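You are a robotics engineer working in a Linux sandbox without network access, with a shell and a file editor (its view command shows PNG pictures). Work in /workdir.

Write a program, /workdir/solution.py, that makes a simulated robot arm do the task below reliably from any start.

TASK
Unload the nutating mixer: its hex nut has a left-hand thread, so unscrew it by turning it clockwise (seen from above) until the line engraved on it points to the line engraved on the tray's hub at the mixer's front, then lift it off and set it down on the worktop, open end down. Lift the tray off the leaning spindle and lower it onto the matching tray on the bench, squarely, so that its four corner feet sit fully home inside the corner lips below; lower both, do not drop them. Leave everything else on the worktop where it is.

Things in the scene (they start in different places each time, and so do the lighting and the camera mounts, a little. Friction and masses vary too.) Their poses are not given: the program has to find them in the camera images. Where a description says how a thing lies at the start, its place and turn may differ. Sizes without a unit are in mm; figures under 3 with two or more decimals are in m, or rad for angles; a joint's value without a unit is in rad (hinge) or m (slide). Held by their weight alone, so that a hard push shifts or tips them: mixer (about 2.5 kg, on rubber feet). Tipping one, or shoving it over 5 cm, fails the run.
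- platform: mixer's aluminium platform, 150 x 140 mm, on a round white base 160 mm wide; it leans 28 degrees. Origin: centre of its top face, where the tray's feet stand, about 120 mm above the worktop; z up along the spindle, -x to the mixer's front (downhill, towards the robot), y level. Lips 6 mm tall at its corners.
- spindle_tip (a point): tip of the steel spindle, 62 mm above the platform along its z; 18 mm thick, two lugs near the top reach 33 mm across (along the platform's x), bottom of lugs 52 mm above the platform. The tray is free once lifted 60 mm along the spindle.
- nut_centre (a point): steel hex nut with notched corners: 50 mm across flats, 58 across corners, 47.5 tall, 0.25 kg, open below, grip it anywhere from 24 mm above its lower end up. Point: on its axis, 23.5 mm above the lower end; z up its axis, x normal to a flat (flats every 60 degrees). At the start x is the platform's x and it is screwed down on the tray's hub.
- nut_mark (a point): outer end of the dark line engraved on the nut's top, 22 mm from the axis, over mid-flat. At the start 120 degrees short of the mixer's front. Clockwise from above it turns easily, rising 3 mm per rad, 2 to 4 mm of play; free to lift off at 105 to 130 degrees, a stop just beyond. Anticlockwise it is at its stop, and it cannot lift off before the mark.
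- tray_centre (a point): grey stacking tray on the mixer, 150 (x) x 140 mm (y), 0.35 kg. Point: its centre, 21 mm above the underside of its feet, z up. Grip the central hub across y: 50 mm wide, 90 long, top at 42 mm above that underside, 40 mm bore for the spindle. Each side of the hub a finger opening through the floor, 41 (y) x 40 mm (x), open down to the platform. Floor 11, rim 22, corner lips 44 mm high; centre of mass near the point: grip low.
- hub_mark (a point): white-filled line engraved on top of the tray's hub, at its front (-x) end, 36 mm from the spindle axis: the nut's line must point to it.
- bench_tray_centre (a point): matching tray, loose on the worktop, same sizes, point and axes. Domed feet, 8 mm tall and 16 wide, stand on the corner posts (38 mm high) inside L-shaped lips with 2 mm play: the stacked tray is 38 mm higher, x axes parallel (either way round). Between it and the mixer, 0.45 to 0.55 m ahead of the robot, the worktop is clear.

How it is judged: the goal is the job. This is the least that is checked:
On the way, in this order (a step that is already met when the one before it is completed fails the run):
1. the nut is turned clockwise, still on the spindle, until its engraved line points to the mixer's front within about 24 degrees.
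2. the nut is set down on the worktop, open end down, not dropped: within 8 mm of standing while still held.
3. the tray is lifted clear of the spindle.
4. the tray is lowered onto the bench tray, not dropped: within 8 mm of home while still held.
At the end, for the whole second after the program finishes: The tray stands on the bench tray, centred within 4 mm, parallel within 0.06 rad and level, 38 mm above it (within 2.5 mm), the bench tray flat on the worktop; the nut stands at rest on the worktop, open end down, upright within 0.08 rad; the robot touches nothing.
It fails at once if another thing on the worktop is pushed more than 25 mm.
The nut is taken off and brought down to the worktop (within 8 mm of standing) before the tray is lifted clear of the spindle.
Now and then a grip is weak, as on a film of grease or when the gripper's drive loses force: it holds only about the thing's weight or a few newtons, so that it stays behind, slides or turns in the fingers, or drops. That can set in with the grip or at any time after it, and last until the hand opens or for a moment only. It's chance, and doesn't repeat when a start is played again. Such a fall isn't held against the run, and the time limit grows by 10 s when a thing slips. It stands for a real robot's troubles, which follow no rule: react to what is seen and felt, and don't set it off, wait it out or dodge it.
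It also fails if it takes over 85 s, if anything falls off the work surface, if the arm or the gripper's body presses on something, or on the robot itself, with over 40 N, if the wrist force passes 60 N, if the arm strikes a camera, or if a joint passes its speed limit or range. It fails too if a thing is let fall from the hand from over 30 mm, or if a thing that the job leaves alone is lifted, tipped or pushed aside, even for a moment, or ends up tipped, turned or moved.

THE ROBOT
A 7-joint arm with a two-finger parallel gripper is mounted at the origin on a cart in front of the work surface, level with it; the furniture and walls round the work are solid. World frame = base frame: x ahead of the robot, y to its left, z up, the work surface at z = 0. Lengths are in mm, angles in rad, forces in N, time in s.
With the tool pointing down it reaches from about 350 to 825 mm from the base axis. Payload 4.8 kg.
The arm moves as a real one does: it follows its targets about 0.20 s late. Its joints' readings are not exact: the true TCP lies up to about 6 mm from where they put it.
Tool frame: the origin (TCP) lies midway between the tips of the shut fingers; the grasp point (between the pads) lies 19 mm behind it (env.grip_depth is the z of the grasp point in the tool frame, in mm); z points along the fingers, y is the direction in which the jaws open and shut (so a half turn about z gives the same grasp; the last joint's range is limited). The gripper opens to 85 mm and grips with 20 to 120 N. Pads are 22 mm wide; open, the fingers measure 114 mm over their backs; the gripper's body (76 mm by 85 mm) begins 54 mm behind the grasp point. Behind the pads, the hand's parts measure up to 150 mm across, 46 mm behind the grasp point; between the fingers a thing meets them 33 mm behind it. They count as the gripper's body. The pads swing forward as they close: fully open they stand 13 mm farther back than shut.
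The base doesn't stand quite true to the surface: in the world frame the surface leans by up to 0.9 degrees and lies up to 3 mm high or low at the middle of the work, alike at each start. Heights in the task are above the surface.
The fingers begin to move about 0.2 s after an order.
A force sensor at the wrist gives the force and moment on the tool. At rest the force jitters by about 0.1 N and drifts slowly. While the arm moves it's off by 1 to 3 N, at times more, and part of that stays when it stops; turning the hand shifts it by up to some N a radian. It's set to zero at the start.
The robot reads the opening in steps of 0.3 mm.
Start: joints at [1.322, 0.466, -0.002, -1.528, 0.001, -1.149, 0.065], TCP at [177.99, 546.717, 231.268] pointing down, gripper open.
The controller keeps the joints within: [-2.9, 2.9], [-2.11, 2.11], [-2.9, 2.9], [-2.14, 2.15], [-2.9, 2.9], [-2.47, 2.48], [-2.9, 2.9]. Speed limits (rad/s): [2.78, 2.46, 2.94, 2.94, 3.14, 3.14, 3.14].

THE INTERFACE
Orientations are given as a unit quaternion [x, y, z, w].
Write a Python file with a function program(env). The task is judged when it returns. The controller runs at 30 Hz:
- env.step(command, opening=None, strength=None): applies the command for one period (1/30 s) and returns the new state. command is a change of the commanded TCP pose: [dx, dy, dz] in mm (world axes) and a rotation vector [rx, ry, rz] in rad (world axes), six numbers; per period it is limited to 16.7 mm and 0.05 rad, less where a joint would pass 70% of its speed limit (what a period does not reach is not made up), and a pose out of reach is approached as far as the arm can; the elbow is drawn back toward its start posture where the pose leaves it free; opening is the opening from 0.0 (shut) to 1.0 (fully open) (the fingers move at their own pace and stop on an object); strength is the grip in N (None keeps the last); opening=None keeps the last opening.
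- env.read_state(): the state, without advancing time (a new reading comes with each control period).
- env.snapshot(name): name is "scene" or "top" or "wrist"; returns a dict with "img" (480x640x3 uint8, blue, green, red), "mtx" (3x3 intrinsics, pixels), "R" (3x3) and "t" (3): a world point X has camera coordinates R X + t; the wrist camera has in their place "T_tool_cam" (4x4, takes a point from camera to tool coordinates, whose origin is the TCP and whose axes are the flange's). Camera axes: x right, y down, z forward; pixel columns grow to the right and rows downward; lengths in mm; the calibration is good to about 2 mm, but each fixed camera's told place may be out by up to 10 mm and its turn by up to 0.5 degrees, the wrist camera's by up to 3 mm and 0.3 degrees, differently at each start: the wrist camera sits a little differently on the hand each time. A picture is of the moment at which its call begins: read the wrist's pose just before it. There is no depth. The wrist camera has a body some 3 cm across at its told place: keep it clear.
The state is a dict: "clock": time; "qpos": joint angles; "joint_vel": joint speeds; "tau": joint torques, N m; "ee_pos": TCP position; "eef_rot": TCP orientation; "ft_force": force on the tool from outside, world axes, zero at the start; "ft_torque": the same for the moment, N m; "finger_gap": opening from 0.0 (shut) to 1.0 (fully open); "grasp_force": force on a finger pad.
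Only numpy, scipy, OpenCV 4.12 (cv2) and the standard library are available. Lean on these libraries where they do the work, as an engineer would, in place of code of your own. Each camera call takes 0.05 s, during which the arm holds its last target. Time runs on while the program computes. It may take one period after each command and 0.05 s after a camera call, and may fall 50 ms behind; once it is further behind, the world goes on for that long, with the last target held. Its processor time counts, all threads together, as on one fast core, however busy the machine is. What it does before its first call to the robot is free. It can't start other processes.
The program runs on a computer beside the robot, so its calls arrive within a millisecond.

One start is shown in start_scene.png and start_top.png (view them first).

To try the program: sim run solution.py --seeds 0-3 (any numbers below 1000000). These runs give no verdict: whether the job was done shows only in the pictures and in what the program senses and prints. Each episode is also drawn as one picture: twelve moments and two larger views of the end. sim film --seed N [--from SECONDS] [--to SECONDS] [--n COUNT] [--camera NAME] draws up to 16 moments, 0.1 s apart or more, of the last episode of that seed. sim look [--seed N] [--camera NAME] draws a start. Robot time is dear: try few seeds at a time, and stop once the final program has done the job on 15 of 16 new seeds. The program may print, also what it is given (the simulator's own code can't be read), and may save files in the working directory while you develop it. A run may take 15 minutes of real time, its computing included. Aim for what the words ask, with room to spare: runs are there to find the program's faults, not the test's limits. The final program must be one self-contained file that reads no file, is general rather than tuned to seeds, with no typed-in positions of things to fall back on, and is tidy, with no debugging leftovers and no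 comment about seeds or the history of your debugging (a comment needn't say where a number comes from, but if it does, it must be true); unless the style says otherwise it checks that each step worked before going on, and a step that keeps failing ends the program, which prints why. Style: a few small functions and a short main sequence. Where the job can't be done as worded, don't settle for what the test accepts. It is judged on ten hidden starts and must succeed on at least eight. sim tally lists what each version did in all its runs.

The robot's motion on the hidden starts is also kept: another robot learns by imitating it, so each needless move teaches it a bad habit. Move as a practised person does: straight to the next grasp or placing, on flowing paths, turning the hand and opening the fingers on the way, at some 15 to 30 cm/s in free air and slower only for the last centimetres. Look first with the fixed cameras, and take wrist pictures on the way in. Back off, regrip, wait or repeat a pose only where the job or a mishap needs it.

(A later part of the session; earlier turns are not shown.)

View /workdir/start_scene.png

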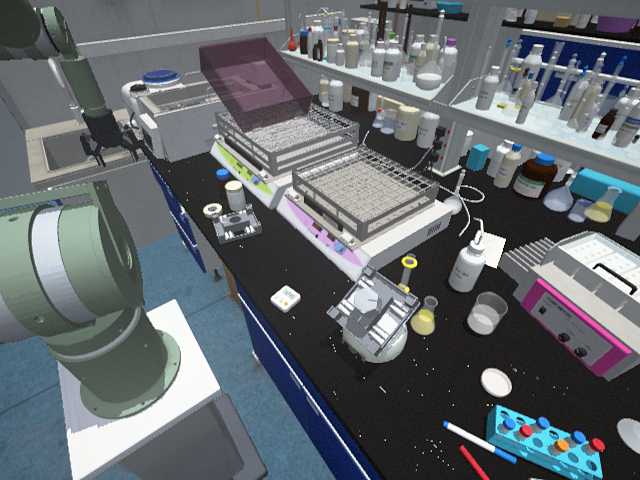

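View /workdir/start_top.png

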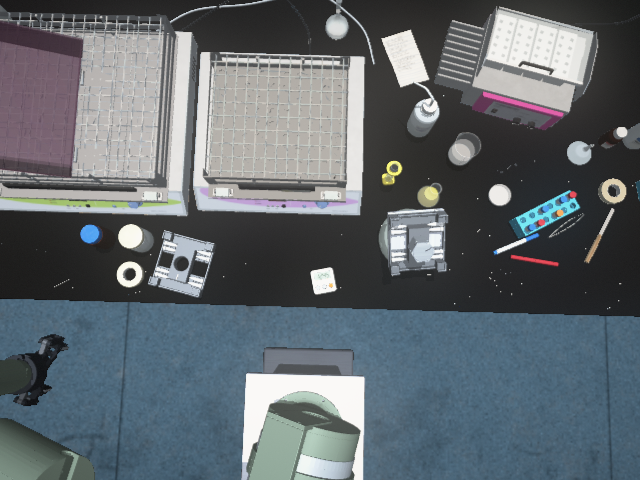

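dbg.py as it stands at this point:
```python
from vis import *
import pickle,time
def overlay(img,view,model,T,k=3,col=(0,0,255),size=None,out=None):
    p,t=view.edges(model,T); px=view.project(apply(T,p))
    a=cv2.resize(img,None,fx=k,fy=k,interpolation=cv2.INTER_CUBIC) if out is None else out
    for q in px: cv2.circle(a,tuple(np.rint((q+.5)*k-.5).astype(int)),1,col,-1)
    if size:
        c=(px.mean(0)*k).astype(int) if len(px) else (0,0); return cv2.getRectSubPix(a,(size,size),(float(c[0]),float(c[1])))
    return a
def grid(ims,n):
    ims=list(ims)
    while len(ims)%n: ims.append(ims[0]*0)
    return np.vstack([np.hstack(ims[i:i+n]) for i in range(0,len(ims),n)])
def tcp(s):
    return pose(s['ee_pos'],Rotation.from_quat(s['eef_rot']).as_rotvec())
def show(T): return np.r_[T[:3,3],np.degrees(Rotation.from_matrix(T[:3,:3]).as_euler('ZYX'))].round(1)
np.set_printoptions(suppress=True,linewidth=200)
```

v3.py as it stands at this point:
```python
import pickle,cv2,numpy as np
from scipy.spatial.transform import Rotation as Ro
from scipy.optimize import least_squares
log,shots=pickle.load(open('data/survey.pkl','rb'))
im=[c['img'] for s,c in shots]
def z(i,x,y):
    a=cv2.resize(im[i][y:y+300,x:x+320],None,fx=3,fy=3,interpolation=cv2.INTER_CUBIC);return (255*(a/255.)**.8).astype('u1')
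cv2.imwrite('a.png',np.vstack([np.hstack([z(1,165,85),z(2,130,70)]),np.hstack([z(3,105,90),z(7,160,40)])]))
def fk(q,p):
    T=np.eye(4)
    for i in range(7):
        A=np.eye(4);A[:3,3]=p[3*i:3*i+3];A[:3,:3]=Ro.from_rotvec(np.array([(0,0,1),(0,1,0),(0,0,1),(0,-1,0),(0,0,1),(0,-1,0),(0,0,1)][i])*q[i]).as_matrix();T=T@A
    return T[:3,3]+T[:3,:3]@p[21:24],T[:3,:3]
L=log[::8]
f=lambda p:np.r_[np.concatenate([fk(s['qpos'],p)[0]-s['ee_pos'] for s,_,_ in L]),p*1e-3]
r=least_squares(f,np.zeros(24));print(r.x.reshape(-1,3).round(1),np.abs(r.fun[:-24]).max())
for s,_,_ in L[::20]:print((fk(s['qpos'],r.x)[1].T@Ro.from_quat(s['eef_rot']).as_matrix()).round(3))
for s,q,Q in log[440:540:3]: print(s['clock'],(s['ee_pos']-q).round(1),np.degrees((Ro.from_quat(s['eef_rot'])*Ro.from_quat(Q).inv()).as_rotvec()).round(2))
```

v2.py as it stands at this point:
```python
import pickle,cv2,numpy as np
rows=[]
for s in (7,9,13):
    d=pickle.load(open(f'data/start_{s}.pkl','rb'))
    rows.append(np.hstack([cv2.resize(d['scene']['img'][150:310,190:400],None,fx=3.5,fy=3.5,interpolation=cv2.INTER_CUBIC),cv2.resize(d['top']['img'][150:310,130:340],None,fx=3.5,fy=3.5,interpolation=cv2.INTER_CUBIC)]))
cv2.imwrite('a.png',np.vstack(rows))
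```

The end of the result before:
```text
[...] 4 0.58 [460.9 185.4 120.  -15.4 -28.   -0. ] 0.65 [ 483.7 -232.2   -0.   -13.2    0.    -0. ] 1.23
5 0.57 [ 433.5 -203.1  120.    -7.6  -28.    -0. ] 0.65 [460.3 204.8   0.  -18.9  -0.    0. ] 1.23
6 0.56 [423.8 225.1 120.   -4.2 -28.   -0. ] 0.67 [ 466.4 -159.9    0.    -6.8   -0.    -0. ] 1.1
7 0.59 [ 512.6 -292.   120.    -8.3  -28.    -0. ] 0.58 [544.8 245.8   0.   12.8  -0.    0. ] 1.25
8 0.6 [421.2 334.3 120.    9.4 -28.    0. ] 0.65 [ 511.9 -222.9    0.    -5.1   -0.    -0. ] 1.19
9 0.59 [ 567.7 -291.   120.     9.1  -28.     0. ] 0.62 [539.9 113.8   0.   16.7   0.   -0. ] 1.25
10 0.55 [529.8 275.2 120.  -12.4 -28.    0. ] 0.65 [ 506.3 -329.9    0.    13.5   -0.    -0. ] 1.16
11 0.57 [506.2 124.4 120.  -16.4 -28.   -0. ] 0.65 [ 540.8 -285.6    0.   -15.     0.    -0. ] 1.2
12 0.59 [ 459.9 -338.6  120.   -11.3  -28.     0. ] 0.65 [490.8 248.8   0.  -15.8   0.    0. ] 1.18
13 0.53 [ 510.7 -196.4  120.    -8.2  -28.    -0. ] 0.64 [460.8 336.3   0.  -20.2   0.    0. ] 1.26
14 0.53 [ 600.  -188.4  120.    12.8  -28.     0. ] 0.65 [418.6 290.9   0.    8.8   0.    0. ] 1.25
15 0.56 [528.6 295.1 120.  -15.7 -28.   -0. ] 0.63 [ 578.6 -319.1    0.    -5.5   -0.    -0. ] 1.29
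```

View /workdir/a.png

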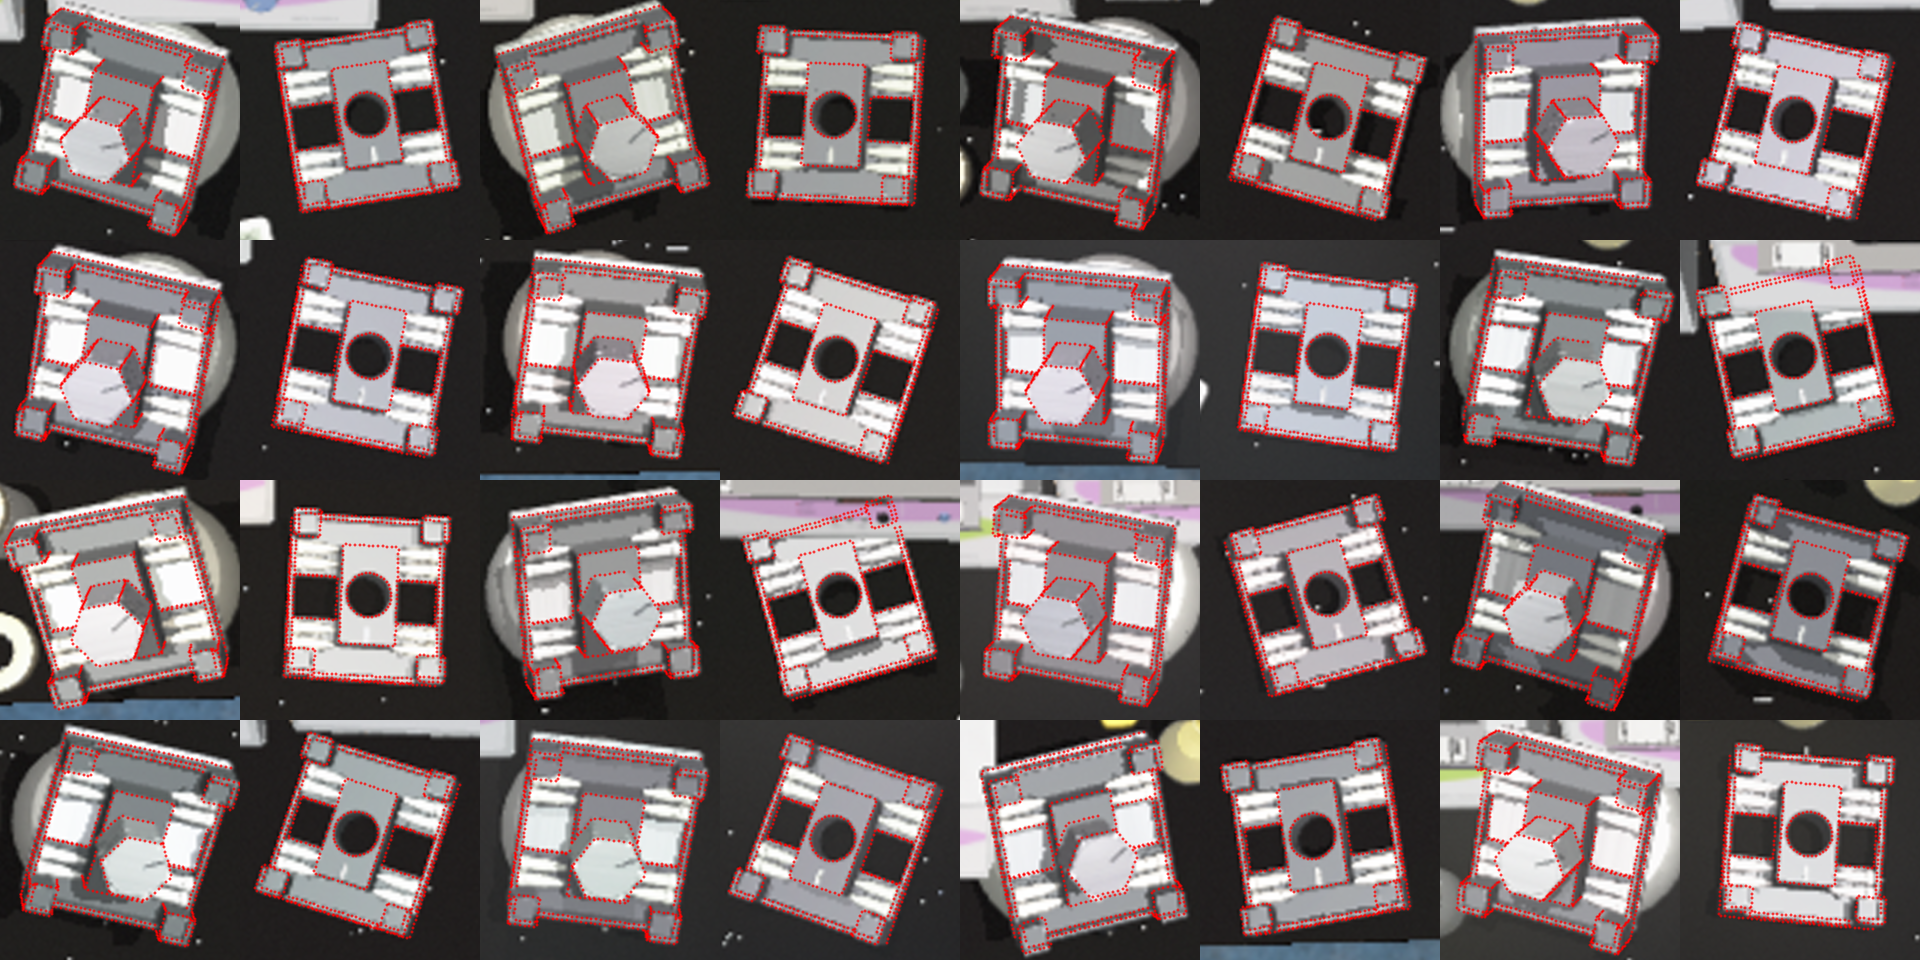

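```bash
cd /workdir; cat > t2.py <<'E'
from dbg import *
log,shots=pickle.load(open('data/survey.pkl','rb'))
d=pickle.load(open(f'data/start_1.pkl','rb'));v=fixed_view(d['top'])
a,A=search(v,LOADED_TRAY,120,LEAN);b,B=search(v,TRAY,0,0);ims=[]
for i,(s,c) in enumerate(shots):
    v=View(c['img'],c['mtx'],tcp(s)@c['T_tool_cam']);m,T=(TRAY,B) if i<4 else (LOADED_TRAY,A)
    t=time.process_time();v.edges(m,T);t1=time.process_time()
    sc,T=slide(v,m,T,25);t2=time.process_time();q,T=fit([v],m,T,(10,10,6,.02,.02,.05),radii=(6,5,4,3,2,2,2))
    print(i,round(sc,2),round(q,2),show(T),np.round([t1-t,t2-t1,time.process_time()-t2],3))
    ims.append(overlay(c['img'],v,m,T,size=900))
cv2.imwrite('a.png',grid([ims[i] for i in (1,3,5,7)],2))
ims=[]
for s in range(8):
    im=pickle.load(open(f'data/start_{s}.pkl','rb'))['wrist']['img']
    ims.append(cv2.resize((255*(np.hstack([im[310:430,60:180],im[310:430,360:480]])/255.)**.6).astype('u1'),None,fx=4,fy=4,interpolation=cv2.INTER_CUBIC))
cv2.imwrite('b.png',grid(ims,2))
E
OMP_NUM_THREADS=1 python3 t2.py
cat > ik.py <<'E'
from dbg import *
OFF=np.array([[0,0,347],[0,109.6,0],[0,0,463.4],[0,-83.2,0],[0,0,401.2],[0,-63.8,0],[0,0,365.6]]);AX=np.array([(0,0,1),(0,1,0),(0,0,1),(0,-1,0),(0,0,1),(0,-1,0),(0,0,1)])
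LIM=np.array([2.9,2.11,2.9,2.14,2.9,2.47,2.9]);Q0=np.array([1.322,0.466,-0.002,-1.528,0.001,-1.149,0.065])
def fk(q):
    T=np.eye(4);o=[];z=[]
    for i in range(7):
        T=T@pose(OFF[i],AX[i]*q[i]);o.append(T[:3,3]);z.append(T[:3,:3]@AX[i])
    T=T@spin(np.pi);return T,np.array([np.r_[np.cross(a,T[:3,3]-b)/1000,a] for a,b in zip(z,o)]).T
def ik(T,q,n=60):
    for _ in range(n):
        A,J=fk(q);e=difference(A,T)*[.001,.001,.001,1,1,1];Ji=J.T@inv(J@J.T+1e-4*np.eye(6))
        dq=Ji@e+.1*(np.eye(7)-Ji@J)@(Q0-q);q=np.clip(q+dq*min(1,.2/abs(dq).max()),-LIM,LIM)
    return q,np.linalg.norm(difference(fk(q)[0],T)[:3])
if __name__=='__main__':
    log,shots=pickle.load(open('data/survey.pkl','rb'));q=Q0
    for s,c in shots:
        q,e=ik(tcp(s),q);print(q.round(2),s['qpos'].round(2),round(e,1))
    D=pose(rotvec=(np.pi,0,0))
    for x,y,yaw in itertools.product((420,600),(-350,-150,130,340),(-20,20)):
        M=pose((x,y,120))@spin(np.radians(yaw))@pitch(-LEAN);q=Q0;out=[]
        for h,a in((150,30),(58,30),(64,-30),(64,-90),(10,0)):
            q,e=ik(M@up(h)@spin(np.radians(a))@D,q);out.append((q[[3,5,6]].round(1).tolist(),round(e)))
        print(x,y,yaw,out)
E
OMP_NUM_THREADS=1 python3 ik.py
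```

View /workdir/a.png

View /workdir/b.png

```text
0 0.42 0.65 [450.1 274.5  -6.3  -3.5   0.9  -0.1] [0.005 0.032 0.016]
1 0.39 0.57 [452.  276.3  -6.5  -3.5   1.1  -0.2] [0.006 0.022 0.016]
2 0.36 0.36 [454.8 272.3  -1.   -3.9  -0.6  -1.2] [0.006 0.024 0.016]
3 0.29 0.51 [457.  278.8  -5.1  -3.6   0.7   0.3] [0.006 0.019 0.016]
4 0.32 0.34 [ 483.8 -179.2  116.8   15.4  -26.4   -0. ] [0.006 0.016 0.016]
5 0.32 0.33 [ 485.7 -177.1  117.8   15.8  -28.1   -1.4] [0.007 0.022 0.016]
6 0.36 0.36 [ 486.9 -176.1  118.9   15.7  -28.5   -1.1] [0.007 0.02  0.016]
7 0.35 0.51 [ 490.6 -172.9  114.2   15.4  -27.4    0.3] [0.007 0.024 0.016]
8 0.37 0.52 [ 492.4 -173.8  115.1   15.4  -27.4    0.2] [0.007 0.019 0.016]
[ 0.79  0.49 -0.22 -1.62  0.12 -1.05 -0.16] [ 0.77  0.47 -0.18 -1.63  0.1  -1.05 -0.14] 0.0
[ 0.86  0.65 -0.33 -1.66  0.26 -0.88  0.43] [ 0.8   0.61 -0.23 -1.69  0.18 -0.86  0.5 ] 0.0
[ 1.5   0.71 -0.75 -2.05  0.4  -0.29  0.58] [ 1.45  0.63 -0.65 -2.11  0.07 -0.23  0.88] 0.0
[ 0.54  0.64 -0.43 -1.67  0.7  -1.07  1.  ] [ 0.4   0.55 -0.21 -1.73  0.56 -1.    1.1 ] 0.0
[ 0.27  0.66 -1.4  -1.81  1.18 -1.32  2.9 ] [-0.08  0.08 -0.6  -1.93  0.55 -0.92 -2.79] 0.1
[ 0.15  1.09 -1.61 -1.84  1.56 -1.66  2.9 ] [-0.11  0.2  -0.57 -1.96  0.7  -0.82 -1.88] 0.4
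[ 0.12  1.21 -1.67 -1.86  1.64 -1.77  2.9 ] [-0.08  0.24 -0.6  -1.97  0.75 -0.81 -1.39] 0.5
[ 0.07  1.32 -1.77 -1.86  1.72 -1.91  2.9 ] [-0.02  0.27 -0.68 -1.94  0.8  -0.83 -0.38] 0.9
[-0.03  1.41 -1.89 -1.87  1.77 -2.09  2.9 ] [ 0.02  0.24 -0.72 -1.93  0.75 -0.86  0.18] 1.1
420 -350 -20 [([-2.1, -0.7, 0.0], 0), ([-2.1, -0.8, 0.4], 25), ([-2.1, -0.8, 1.5], 26), ([-2.1, -0.8, 2.5], 26), ([-2.1, -1.0, 1.0], 15)]
420 -350 20 [([-1.8, -1.1, -0.9], 0), ([-1.9, -1.0, -0.8], 0), ([-1.9, -0.9, 0.1], 0), ([-1.9, -0.8, 1.1], 0), ([-1.9, -0.8, -0.2], 0)]
420 -150 -20 [([-2.1, -0.7, 0.3], 200), ([-2.1, -0.2, -0.4], 141), ([-2.1, -0.2, 0.3], 85), ([-2.1, -0.3, 0.9], 35), ([-2.1, -0.1, -0.3], 136)]
420 -150 20 [([-2.1, -0.8, -0.7], 9), ([-2.1, -0.6, -0.3], 90), ([-2.1, -0.5, 0.5], 83), ([-2.1, -0.4, 1.4], 81), ([-2.1, -0.6, 0.4], 116)]
420 130 -20 [([-2.1, -0.8, 1.2], 94), ([-2.1, -0.4, 0.5], 16), ([-2.1, -0.5, 1.1], 0), ([-2.0, -0.6, 1.8], 0), ([-2.1, -0.3, 0.7], 0)]
420 130 20 [([-2.1, -0.6, -0.0], 214), ([-2.1, -0.2, -0.4], 173), ([-2.1, -0.2, 0.3], 107), ([-2.1, -0.3, 0.9], 53), ([-2.1, -0.1, -0.4], 159)]
420 340 -20 [([-1.8, -0.9, 1.1], 0), ([-1.8, -0.7, 0.9], 0), ([-1.7, -0.7, 1.6], 0), ([-1.7, -0.8, 2.4], 0), ([-1.8, -0.6, 1.1], 0)]
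420 340 20 [([-2.1, -0.5, 0.6], 33), ([-2.1, -0.2, 0.1], 0), ([-2.0, -0.3, 0.7], 0), ([-1.9, -0.4, 1.4], 0), ([-2.0, -0.2, 0.3], 0)]
600 -350 -20 [([-1.7, -0.6, -1.0], 0), ([-1.8, -0.4, -1.0], 0), ([-1.7, -0.5, -0.2], 0), ([-1.6, -0.6, 0.7], 0), ([-1.7, -0.4, -0.6], 0)]
600 -350 20 [([-1.4, -1.1, -2.0], 0), ([-1.5, -0.9, -2.0], 0), ([-1.5, -1.0, -1.0], 0), ([-1.4, -1.0, 0.0], 0), ([-1.5, -0.8, -1.5], 0)]
600 -150 -20 [([-2.0, -0.5, -0.3], 0), ([-2.0, -0.3, -0.4], 0), ([-1.9, -0.4, 0.3], 0), ([-1.8, -0.5, 1.1], 0), ([-1.9, -0.2, -0.1], 0)]
600 -150 20 [([-1.8, -0.8, -1.8], 0), ([-1.8, -0.7, -1.8], 0), ([-1.8, -0.7, -0.8], 0), ([-1.7, -0.8, 0.1], 0), ([-1.8, -0.6, -1.3], 0)]
600 130 -20 [([-1.8, -0.6, 0.4], 0), ([-1.8, -0.4, 0.3], 0), ([-1.8, -0.5, 1.0], 0), ([-1.7, -0.6, 1.8], 0), ([-1.8, -0.4, 0.6], 0)]
600 130 20 [([-2.0, -0.5, -0.9], 0), ([-2.0, -0.3, -0.9], 0), ([-1.9, -0.4, -0.0], 0), ([-1.9, -0.5, 0.8], 0), ([-2.0, -0.2, -0.4], 0)]
600 340 -20 [([-1.5, -0.9, 0.7], 0), ([-1.5, -0.7, 0.7], 0), ([-1.4, -0.7, 1.5], 0), ([-1.4, -0.8, 2.4], 0), ([-1.5, -0.6, 1.0], 0)]
600 340 20 [([-1.8, -0.5, -0.2], 0), ([-1.8, -0.3, -0.2], 0), ([-1.7, -0.4, 0.5], 0), ([-1.6, -0.5, 1.3], 0), ([-1.7, -0.3, 0.1], 0)]
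```

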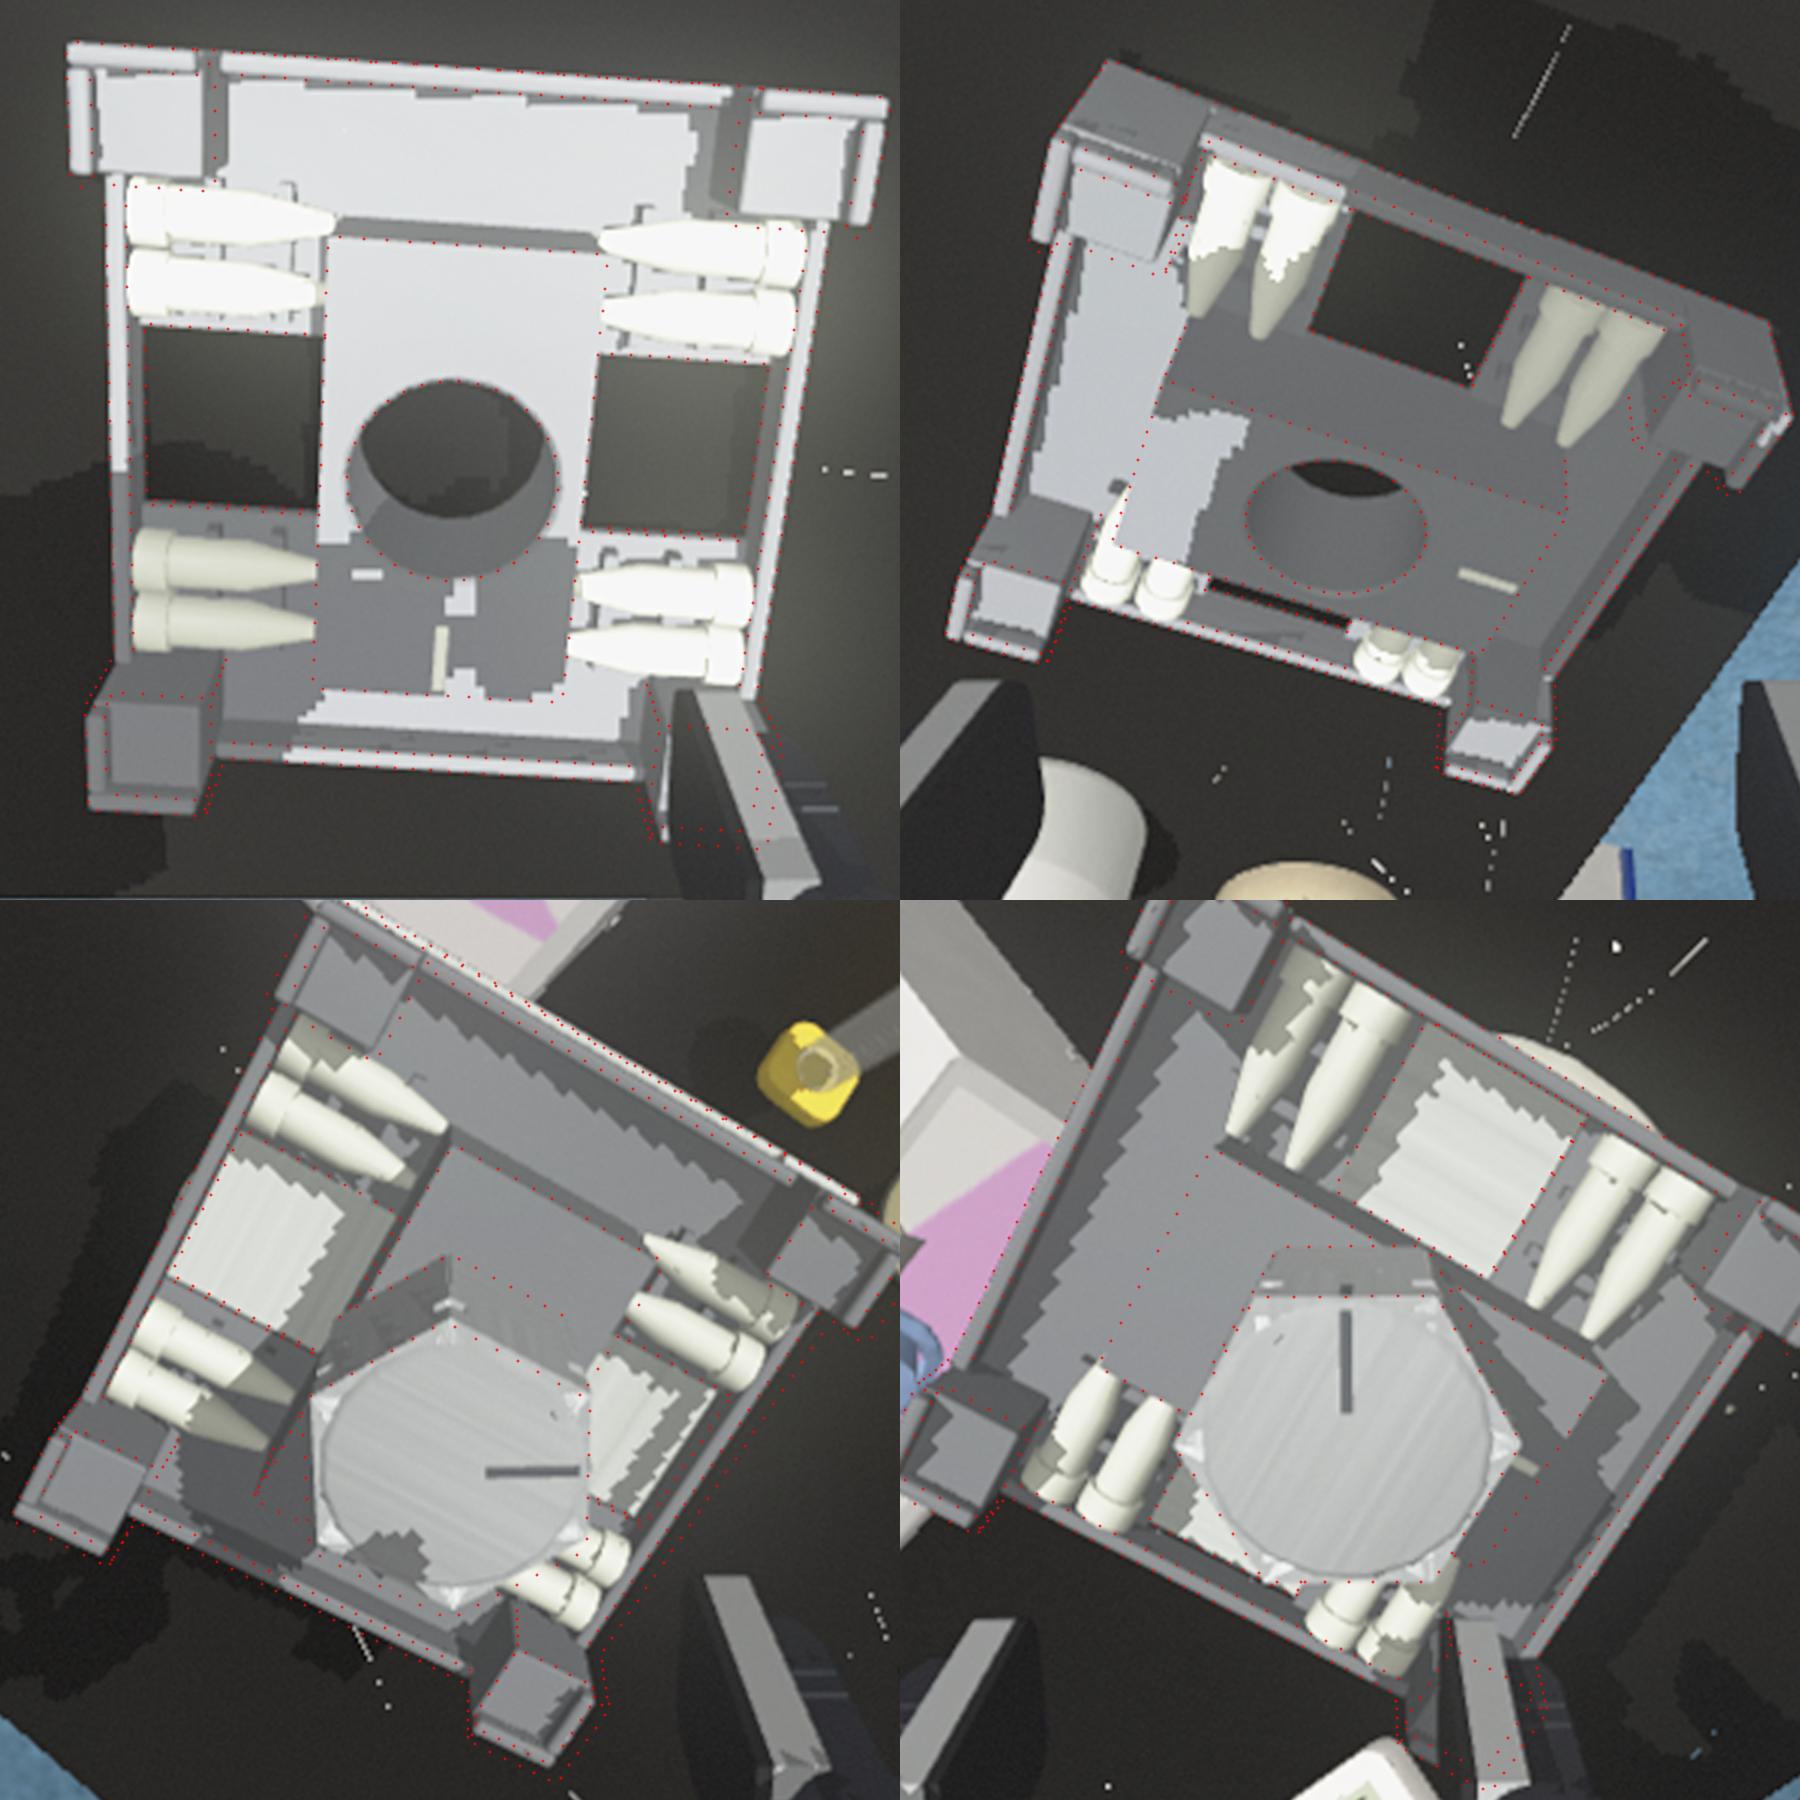

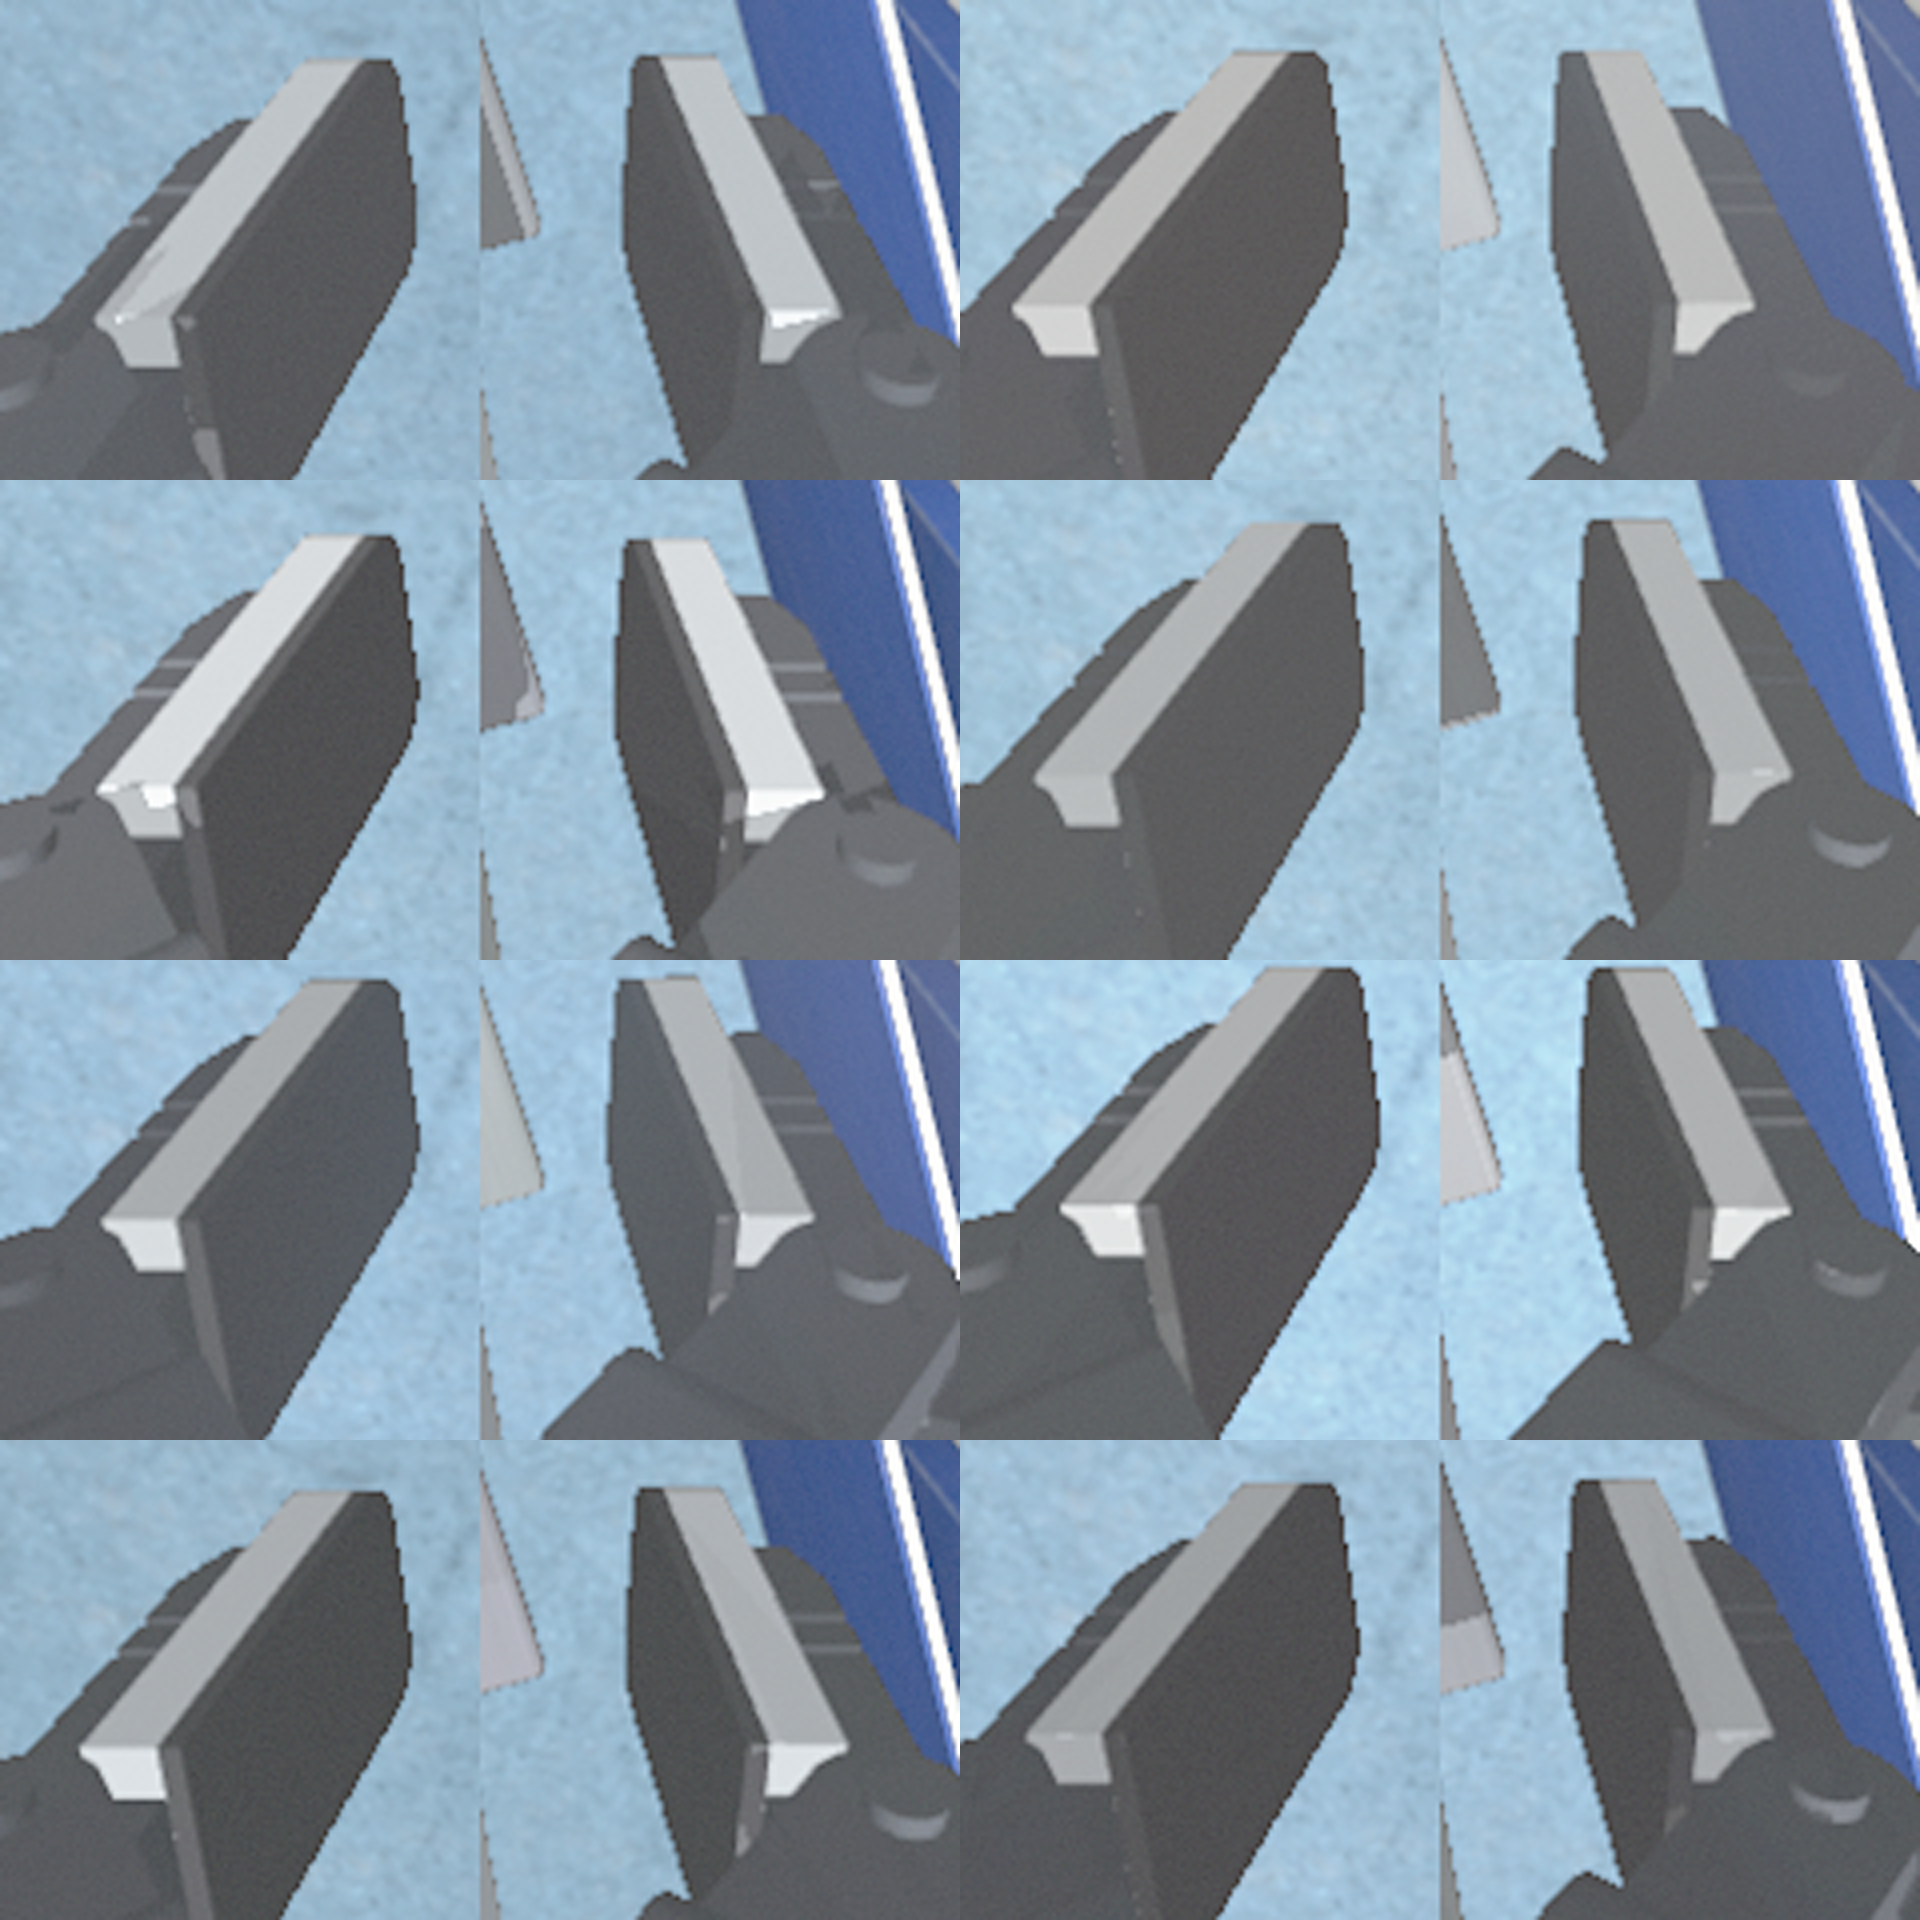

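```bash
cd /workdir; cat > t3.py <<'E'
from ik import *
log,shots=pickle.load(open('data/survey.pkl','rb'))
def run(k,w,Ts,q=Q0,sub=1):
    out=[];W=np.array([1,1,1,w,w,w])
    for T in Ts:
      for _ in range(sub):
        A,J=fk(q);e=difference(A,T)*[.001,.001,.001,1,1,1];Ji=J.T@inv(J@J.T+1e-5*np.eye(6))
        dq=Ji@e+k*(np.eye(7)-Ji@J)@(Q0-q);q=np.clip(q+dq,-LIM,LIM)
      out.append(q)
    return np.array(out)
Ts=[pose(p,Rotation.from_quat(Q).as_rotvec()) for s,p,Q in log];qs=np.array([s['qpos'] for s,_,_ in log])
for k in (0,.002,.005,.01,.02,.04):
    o=run(k,1,Ts);print(k,np.abs(o[:-5]-qs[5:]).mean(0).round(3))
print(qs[::20].round(2))
E
OMP_NUM_THREADS=1 python3 t3.py
```

```text
0 [0.164 0.114 0.238 0.055 0.15  0.069 0.112]
0.002 [0.152 0.093 0.21  0.05  0.125 0.05  0.095]
0.005 [0.135 0.074 0.18  0.045 0.102 0.036 0.078]
0.01 [0.119 0.06  0.154 0.04  0.085 0.027 0.066]
0.02 [0.106 0.052 0.137 0.036 0.074 0.022 0.06 ]
0.04 [0.105 0.049 0.134 0.035 0.073 0.021 0.061]
[[ 1.32  0.47 -0.   -1.53  0.   -1.15  0.06]
 [ 1.24  0.43 -0.06 -1.6   0.03 -1.11  0.03]
 [ 0.97  0.42 -0.17 -1.67  0.08 -1.05 -0.08]
 [ 0.77  0.47 -0.19 -1.63  0.1  -1.05 -0.14]
 [ 0.76  0.49 -0.18 -1.64  0.09 -1.01  0.  ]
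 [ 0.8   0.61 -0.24 -1.67  0.17 -0.87  0.46]
 [ 0.92  0.56 -0.29 -1.83  0.12 -0.66  0.6 ]
 [ 1.45  0.63 -0.65 -2.11  0.07 -0.23  0.88]
 [ 1.27  0.56 -0.56 -2.05  0.14 -0.38  0.89]
 [ 0.8   0.52 -0.38 -1.85  0.4  -0.75  0.93]
 [ 0.46  0.55 -0.27 -1.74  0.56 -0.98  1.06]
 [ 0.38  0.54 -0.19 -1.74  0.54 -0.99  1.11]
 [ 0.33  0.45 -0.11 -1.74  0.38 -1.07  0.9 ]
 [ 0.3   0.28 -0.05 -1.76  0.17 -1.19  0.42]
 [ 0.3   0.11 -0.05 -1.79  0.04 -1.26 -0.1 ]
 [ 0.31  0.05 -0.08 -1.81 -0.   -1.27 -0.32]
 [ 0.3  -0.06 -0.21 -1.97 -0.06 -1.05 -0.89]
 [ 0.18 -0.04 -0.56 -2.01  0.26 -0.85 -2.14]
 [-0.07  0.08 -0.6  -1.94  0.55 -0.92 -2.79]
 [-0.11  0.08 -0.56 -1.93  0.57 -0.9  -2.61]
 [-0.11  0.17 -0.57 -1.95  0.67 -0.84 -2.06]
 [-0.11  0.2  -0.57 -1.97  0.7  -0.82 -1.88]
 [-0.09  0.23 -0.59 -1.97  0.74 -0.81 -1.51]
 [-0.09  0.23 -0.59 -1.97  0.75 -0.81 -1.38]
 [-0.05  0.25 -0.64 -1.95  0.77 -0.81 -0.92]
 [-0.01  0.27 -0.69 -1.94  0.8  -0.82 -0.42]
 [-0.03  0.26 -0.67 -1.94  0.78 -0.83 -0.29]
 [ 0.02  0.25 -0.73 -1.93  0.76 -0.86  0.17]]
```

```bash
cd /workdir; cat > t3.py <<'E'
from ik import *
log,shots=pickle.load(open('data/survey.pkl','rb'))
def run(k,Ts,q=Q0):
    out=[]
    for T in Ts:
        A,J=fk(q);e=difference(A,T)*[.001,.001,.001,1,1,1];Ji=J.T@inv(J@J.T+1e-5*np.eye(6))
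        dq=Ji@e+(np.eye(7)-Ji@J)@(k*(Q0-q));q=np.clip(q+dq,-LIM,LIM)
        out.append(q)
    return np.array(out)
if __name__=='__main__':
  Ts=[pose(p,Rotation.from_quat(Q).as_rotvec()) for s,p,Q in log];qs=np.array([s['qpos'] for s,_,_ in log])
  for m in ([0,0,1,0,0,0,0],[0,1,1,1,1,1,0],[0,0,1,0,1,0,0],[0,1,1,1,1,1,1],[1,1,1,1,1,1,0],[0,1,1,1,0,0,0]):
   for k in (.005,.015,.05):
    o=run(k*np.array(m),Ts);print(m,k,np.abs(o[:-5]-qs[5:]).mean(0).round(3))
E
OMP_NUM_THREADS=1 python3 t3.py
```

```text
[0, 0, 1, 0, 0, 0, 0] 0.005 [0.078 0.043 0.105 0.027 0.06  0.022 0.047]
[0, 0, 1, 0, 0, 0, 0] 0.015 [0.093 0.036 0.105 0.025 0.045 0.019 0.04 ]
[0, 0, 1, 0, 0, 0, 0] 0.05 [0.227 0.078 0.253 0.065 0.102 0.029 0.083]
[0, 1, 1, 1, 1, 1, 0] 0.005 [0.06  0.033 0.081 0.021 0.046 0.017 0.036]
[0, 1, 1, 1, 1, 1, 0] 0.015 [0.069 0.029 0.078 0.02  0.037 0.016 0.033]
[0, 1, 1, 1, 1, 1, 0] 0.05 [0.157 0.058 0.181 0.047 0.081 0.026 0.066]
[0, 0, 1, 0, 1, 0, 0] 0.005 [0.041 0.022 0.056 0.015 0.033 0.011 0.03 ]
[0, 0, 1, 0, 1, 0, 0] 0.015 [0.139 0.05  0.153 0.038 0.06  0.021 0.049]
[0, 0, 1, 0, 1, 0, 0] 0.05 [0.258 0.086 0.288 0.074 0.109 0.032 0.089]
[0, 1, 1, 1, 1, 1, 1] 0.005 [0.081 0.04  0.106 0.028 0.059 0.019 0.049]
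[0, 1, 1, 1, 1, 1, 1] 0.015 [0.139 0.057 0.166 0.044 0.075 0.029 0.062]
[0, 1, 1, 1, 1, 1, 1] 0.05 [0.18  0.068 0.208 0.054 0.087 0.031 0.072]
[1, 1, 1, 1, 1, 1, 0] 0.005 [0.142 0.089 0.197 0.046 0.119 0.05  0.089]
[1, 1, 1, 1, 1, 1, 0] 0.015 [0.125 0.068 0.164 0.038 0.087 0.033 0.065]
[1, 1, 1, 1, 1, 1, 0] 0.05 [0.122 0.055 0.149 0.033 0.063 0.021 0.047]
[0, 1, 1, 1, 0, 0, 0] 0.005 [0.097 0.056 0.132 0.033 0.077 0.03  0.059]
[0, 1, 1, 1, 0, 0, 0] 0.015 [0.045 0.02  0.055 0.015 0.027 0.013 0.026]
[0, 1, 1, 1, 0, 0, 0] 0.05 [0.12  0.046 0.139 0.036 0.07  0.022 0.06 ]
```

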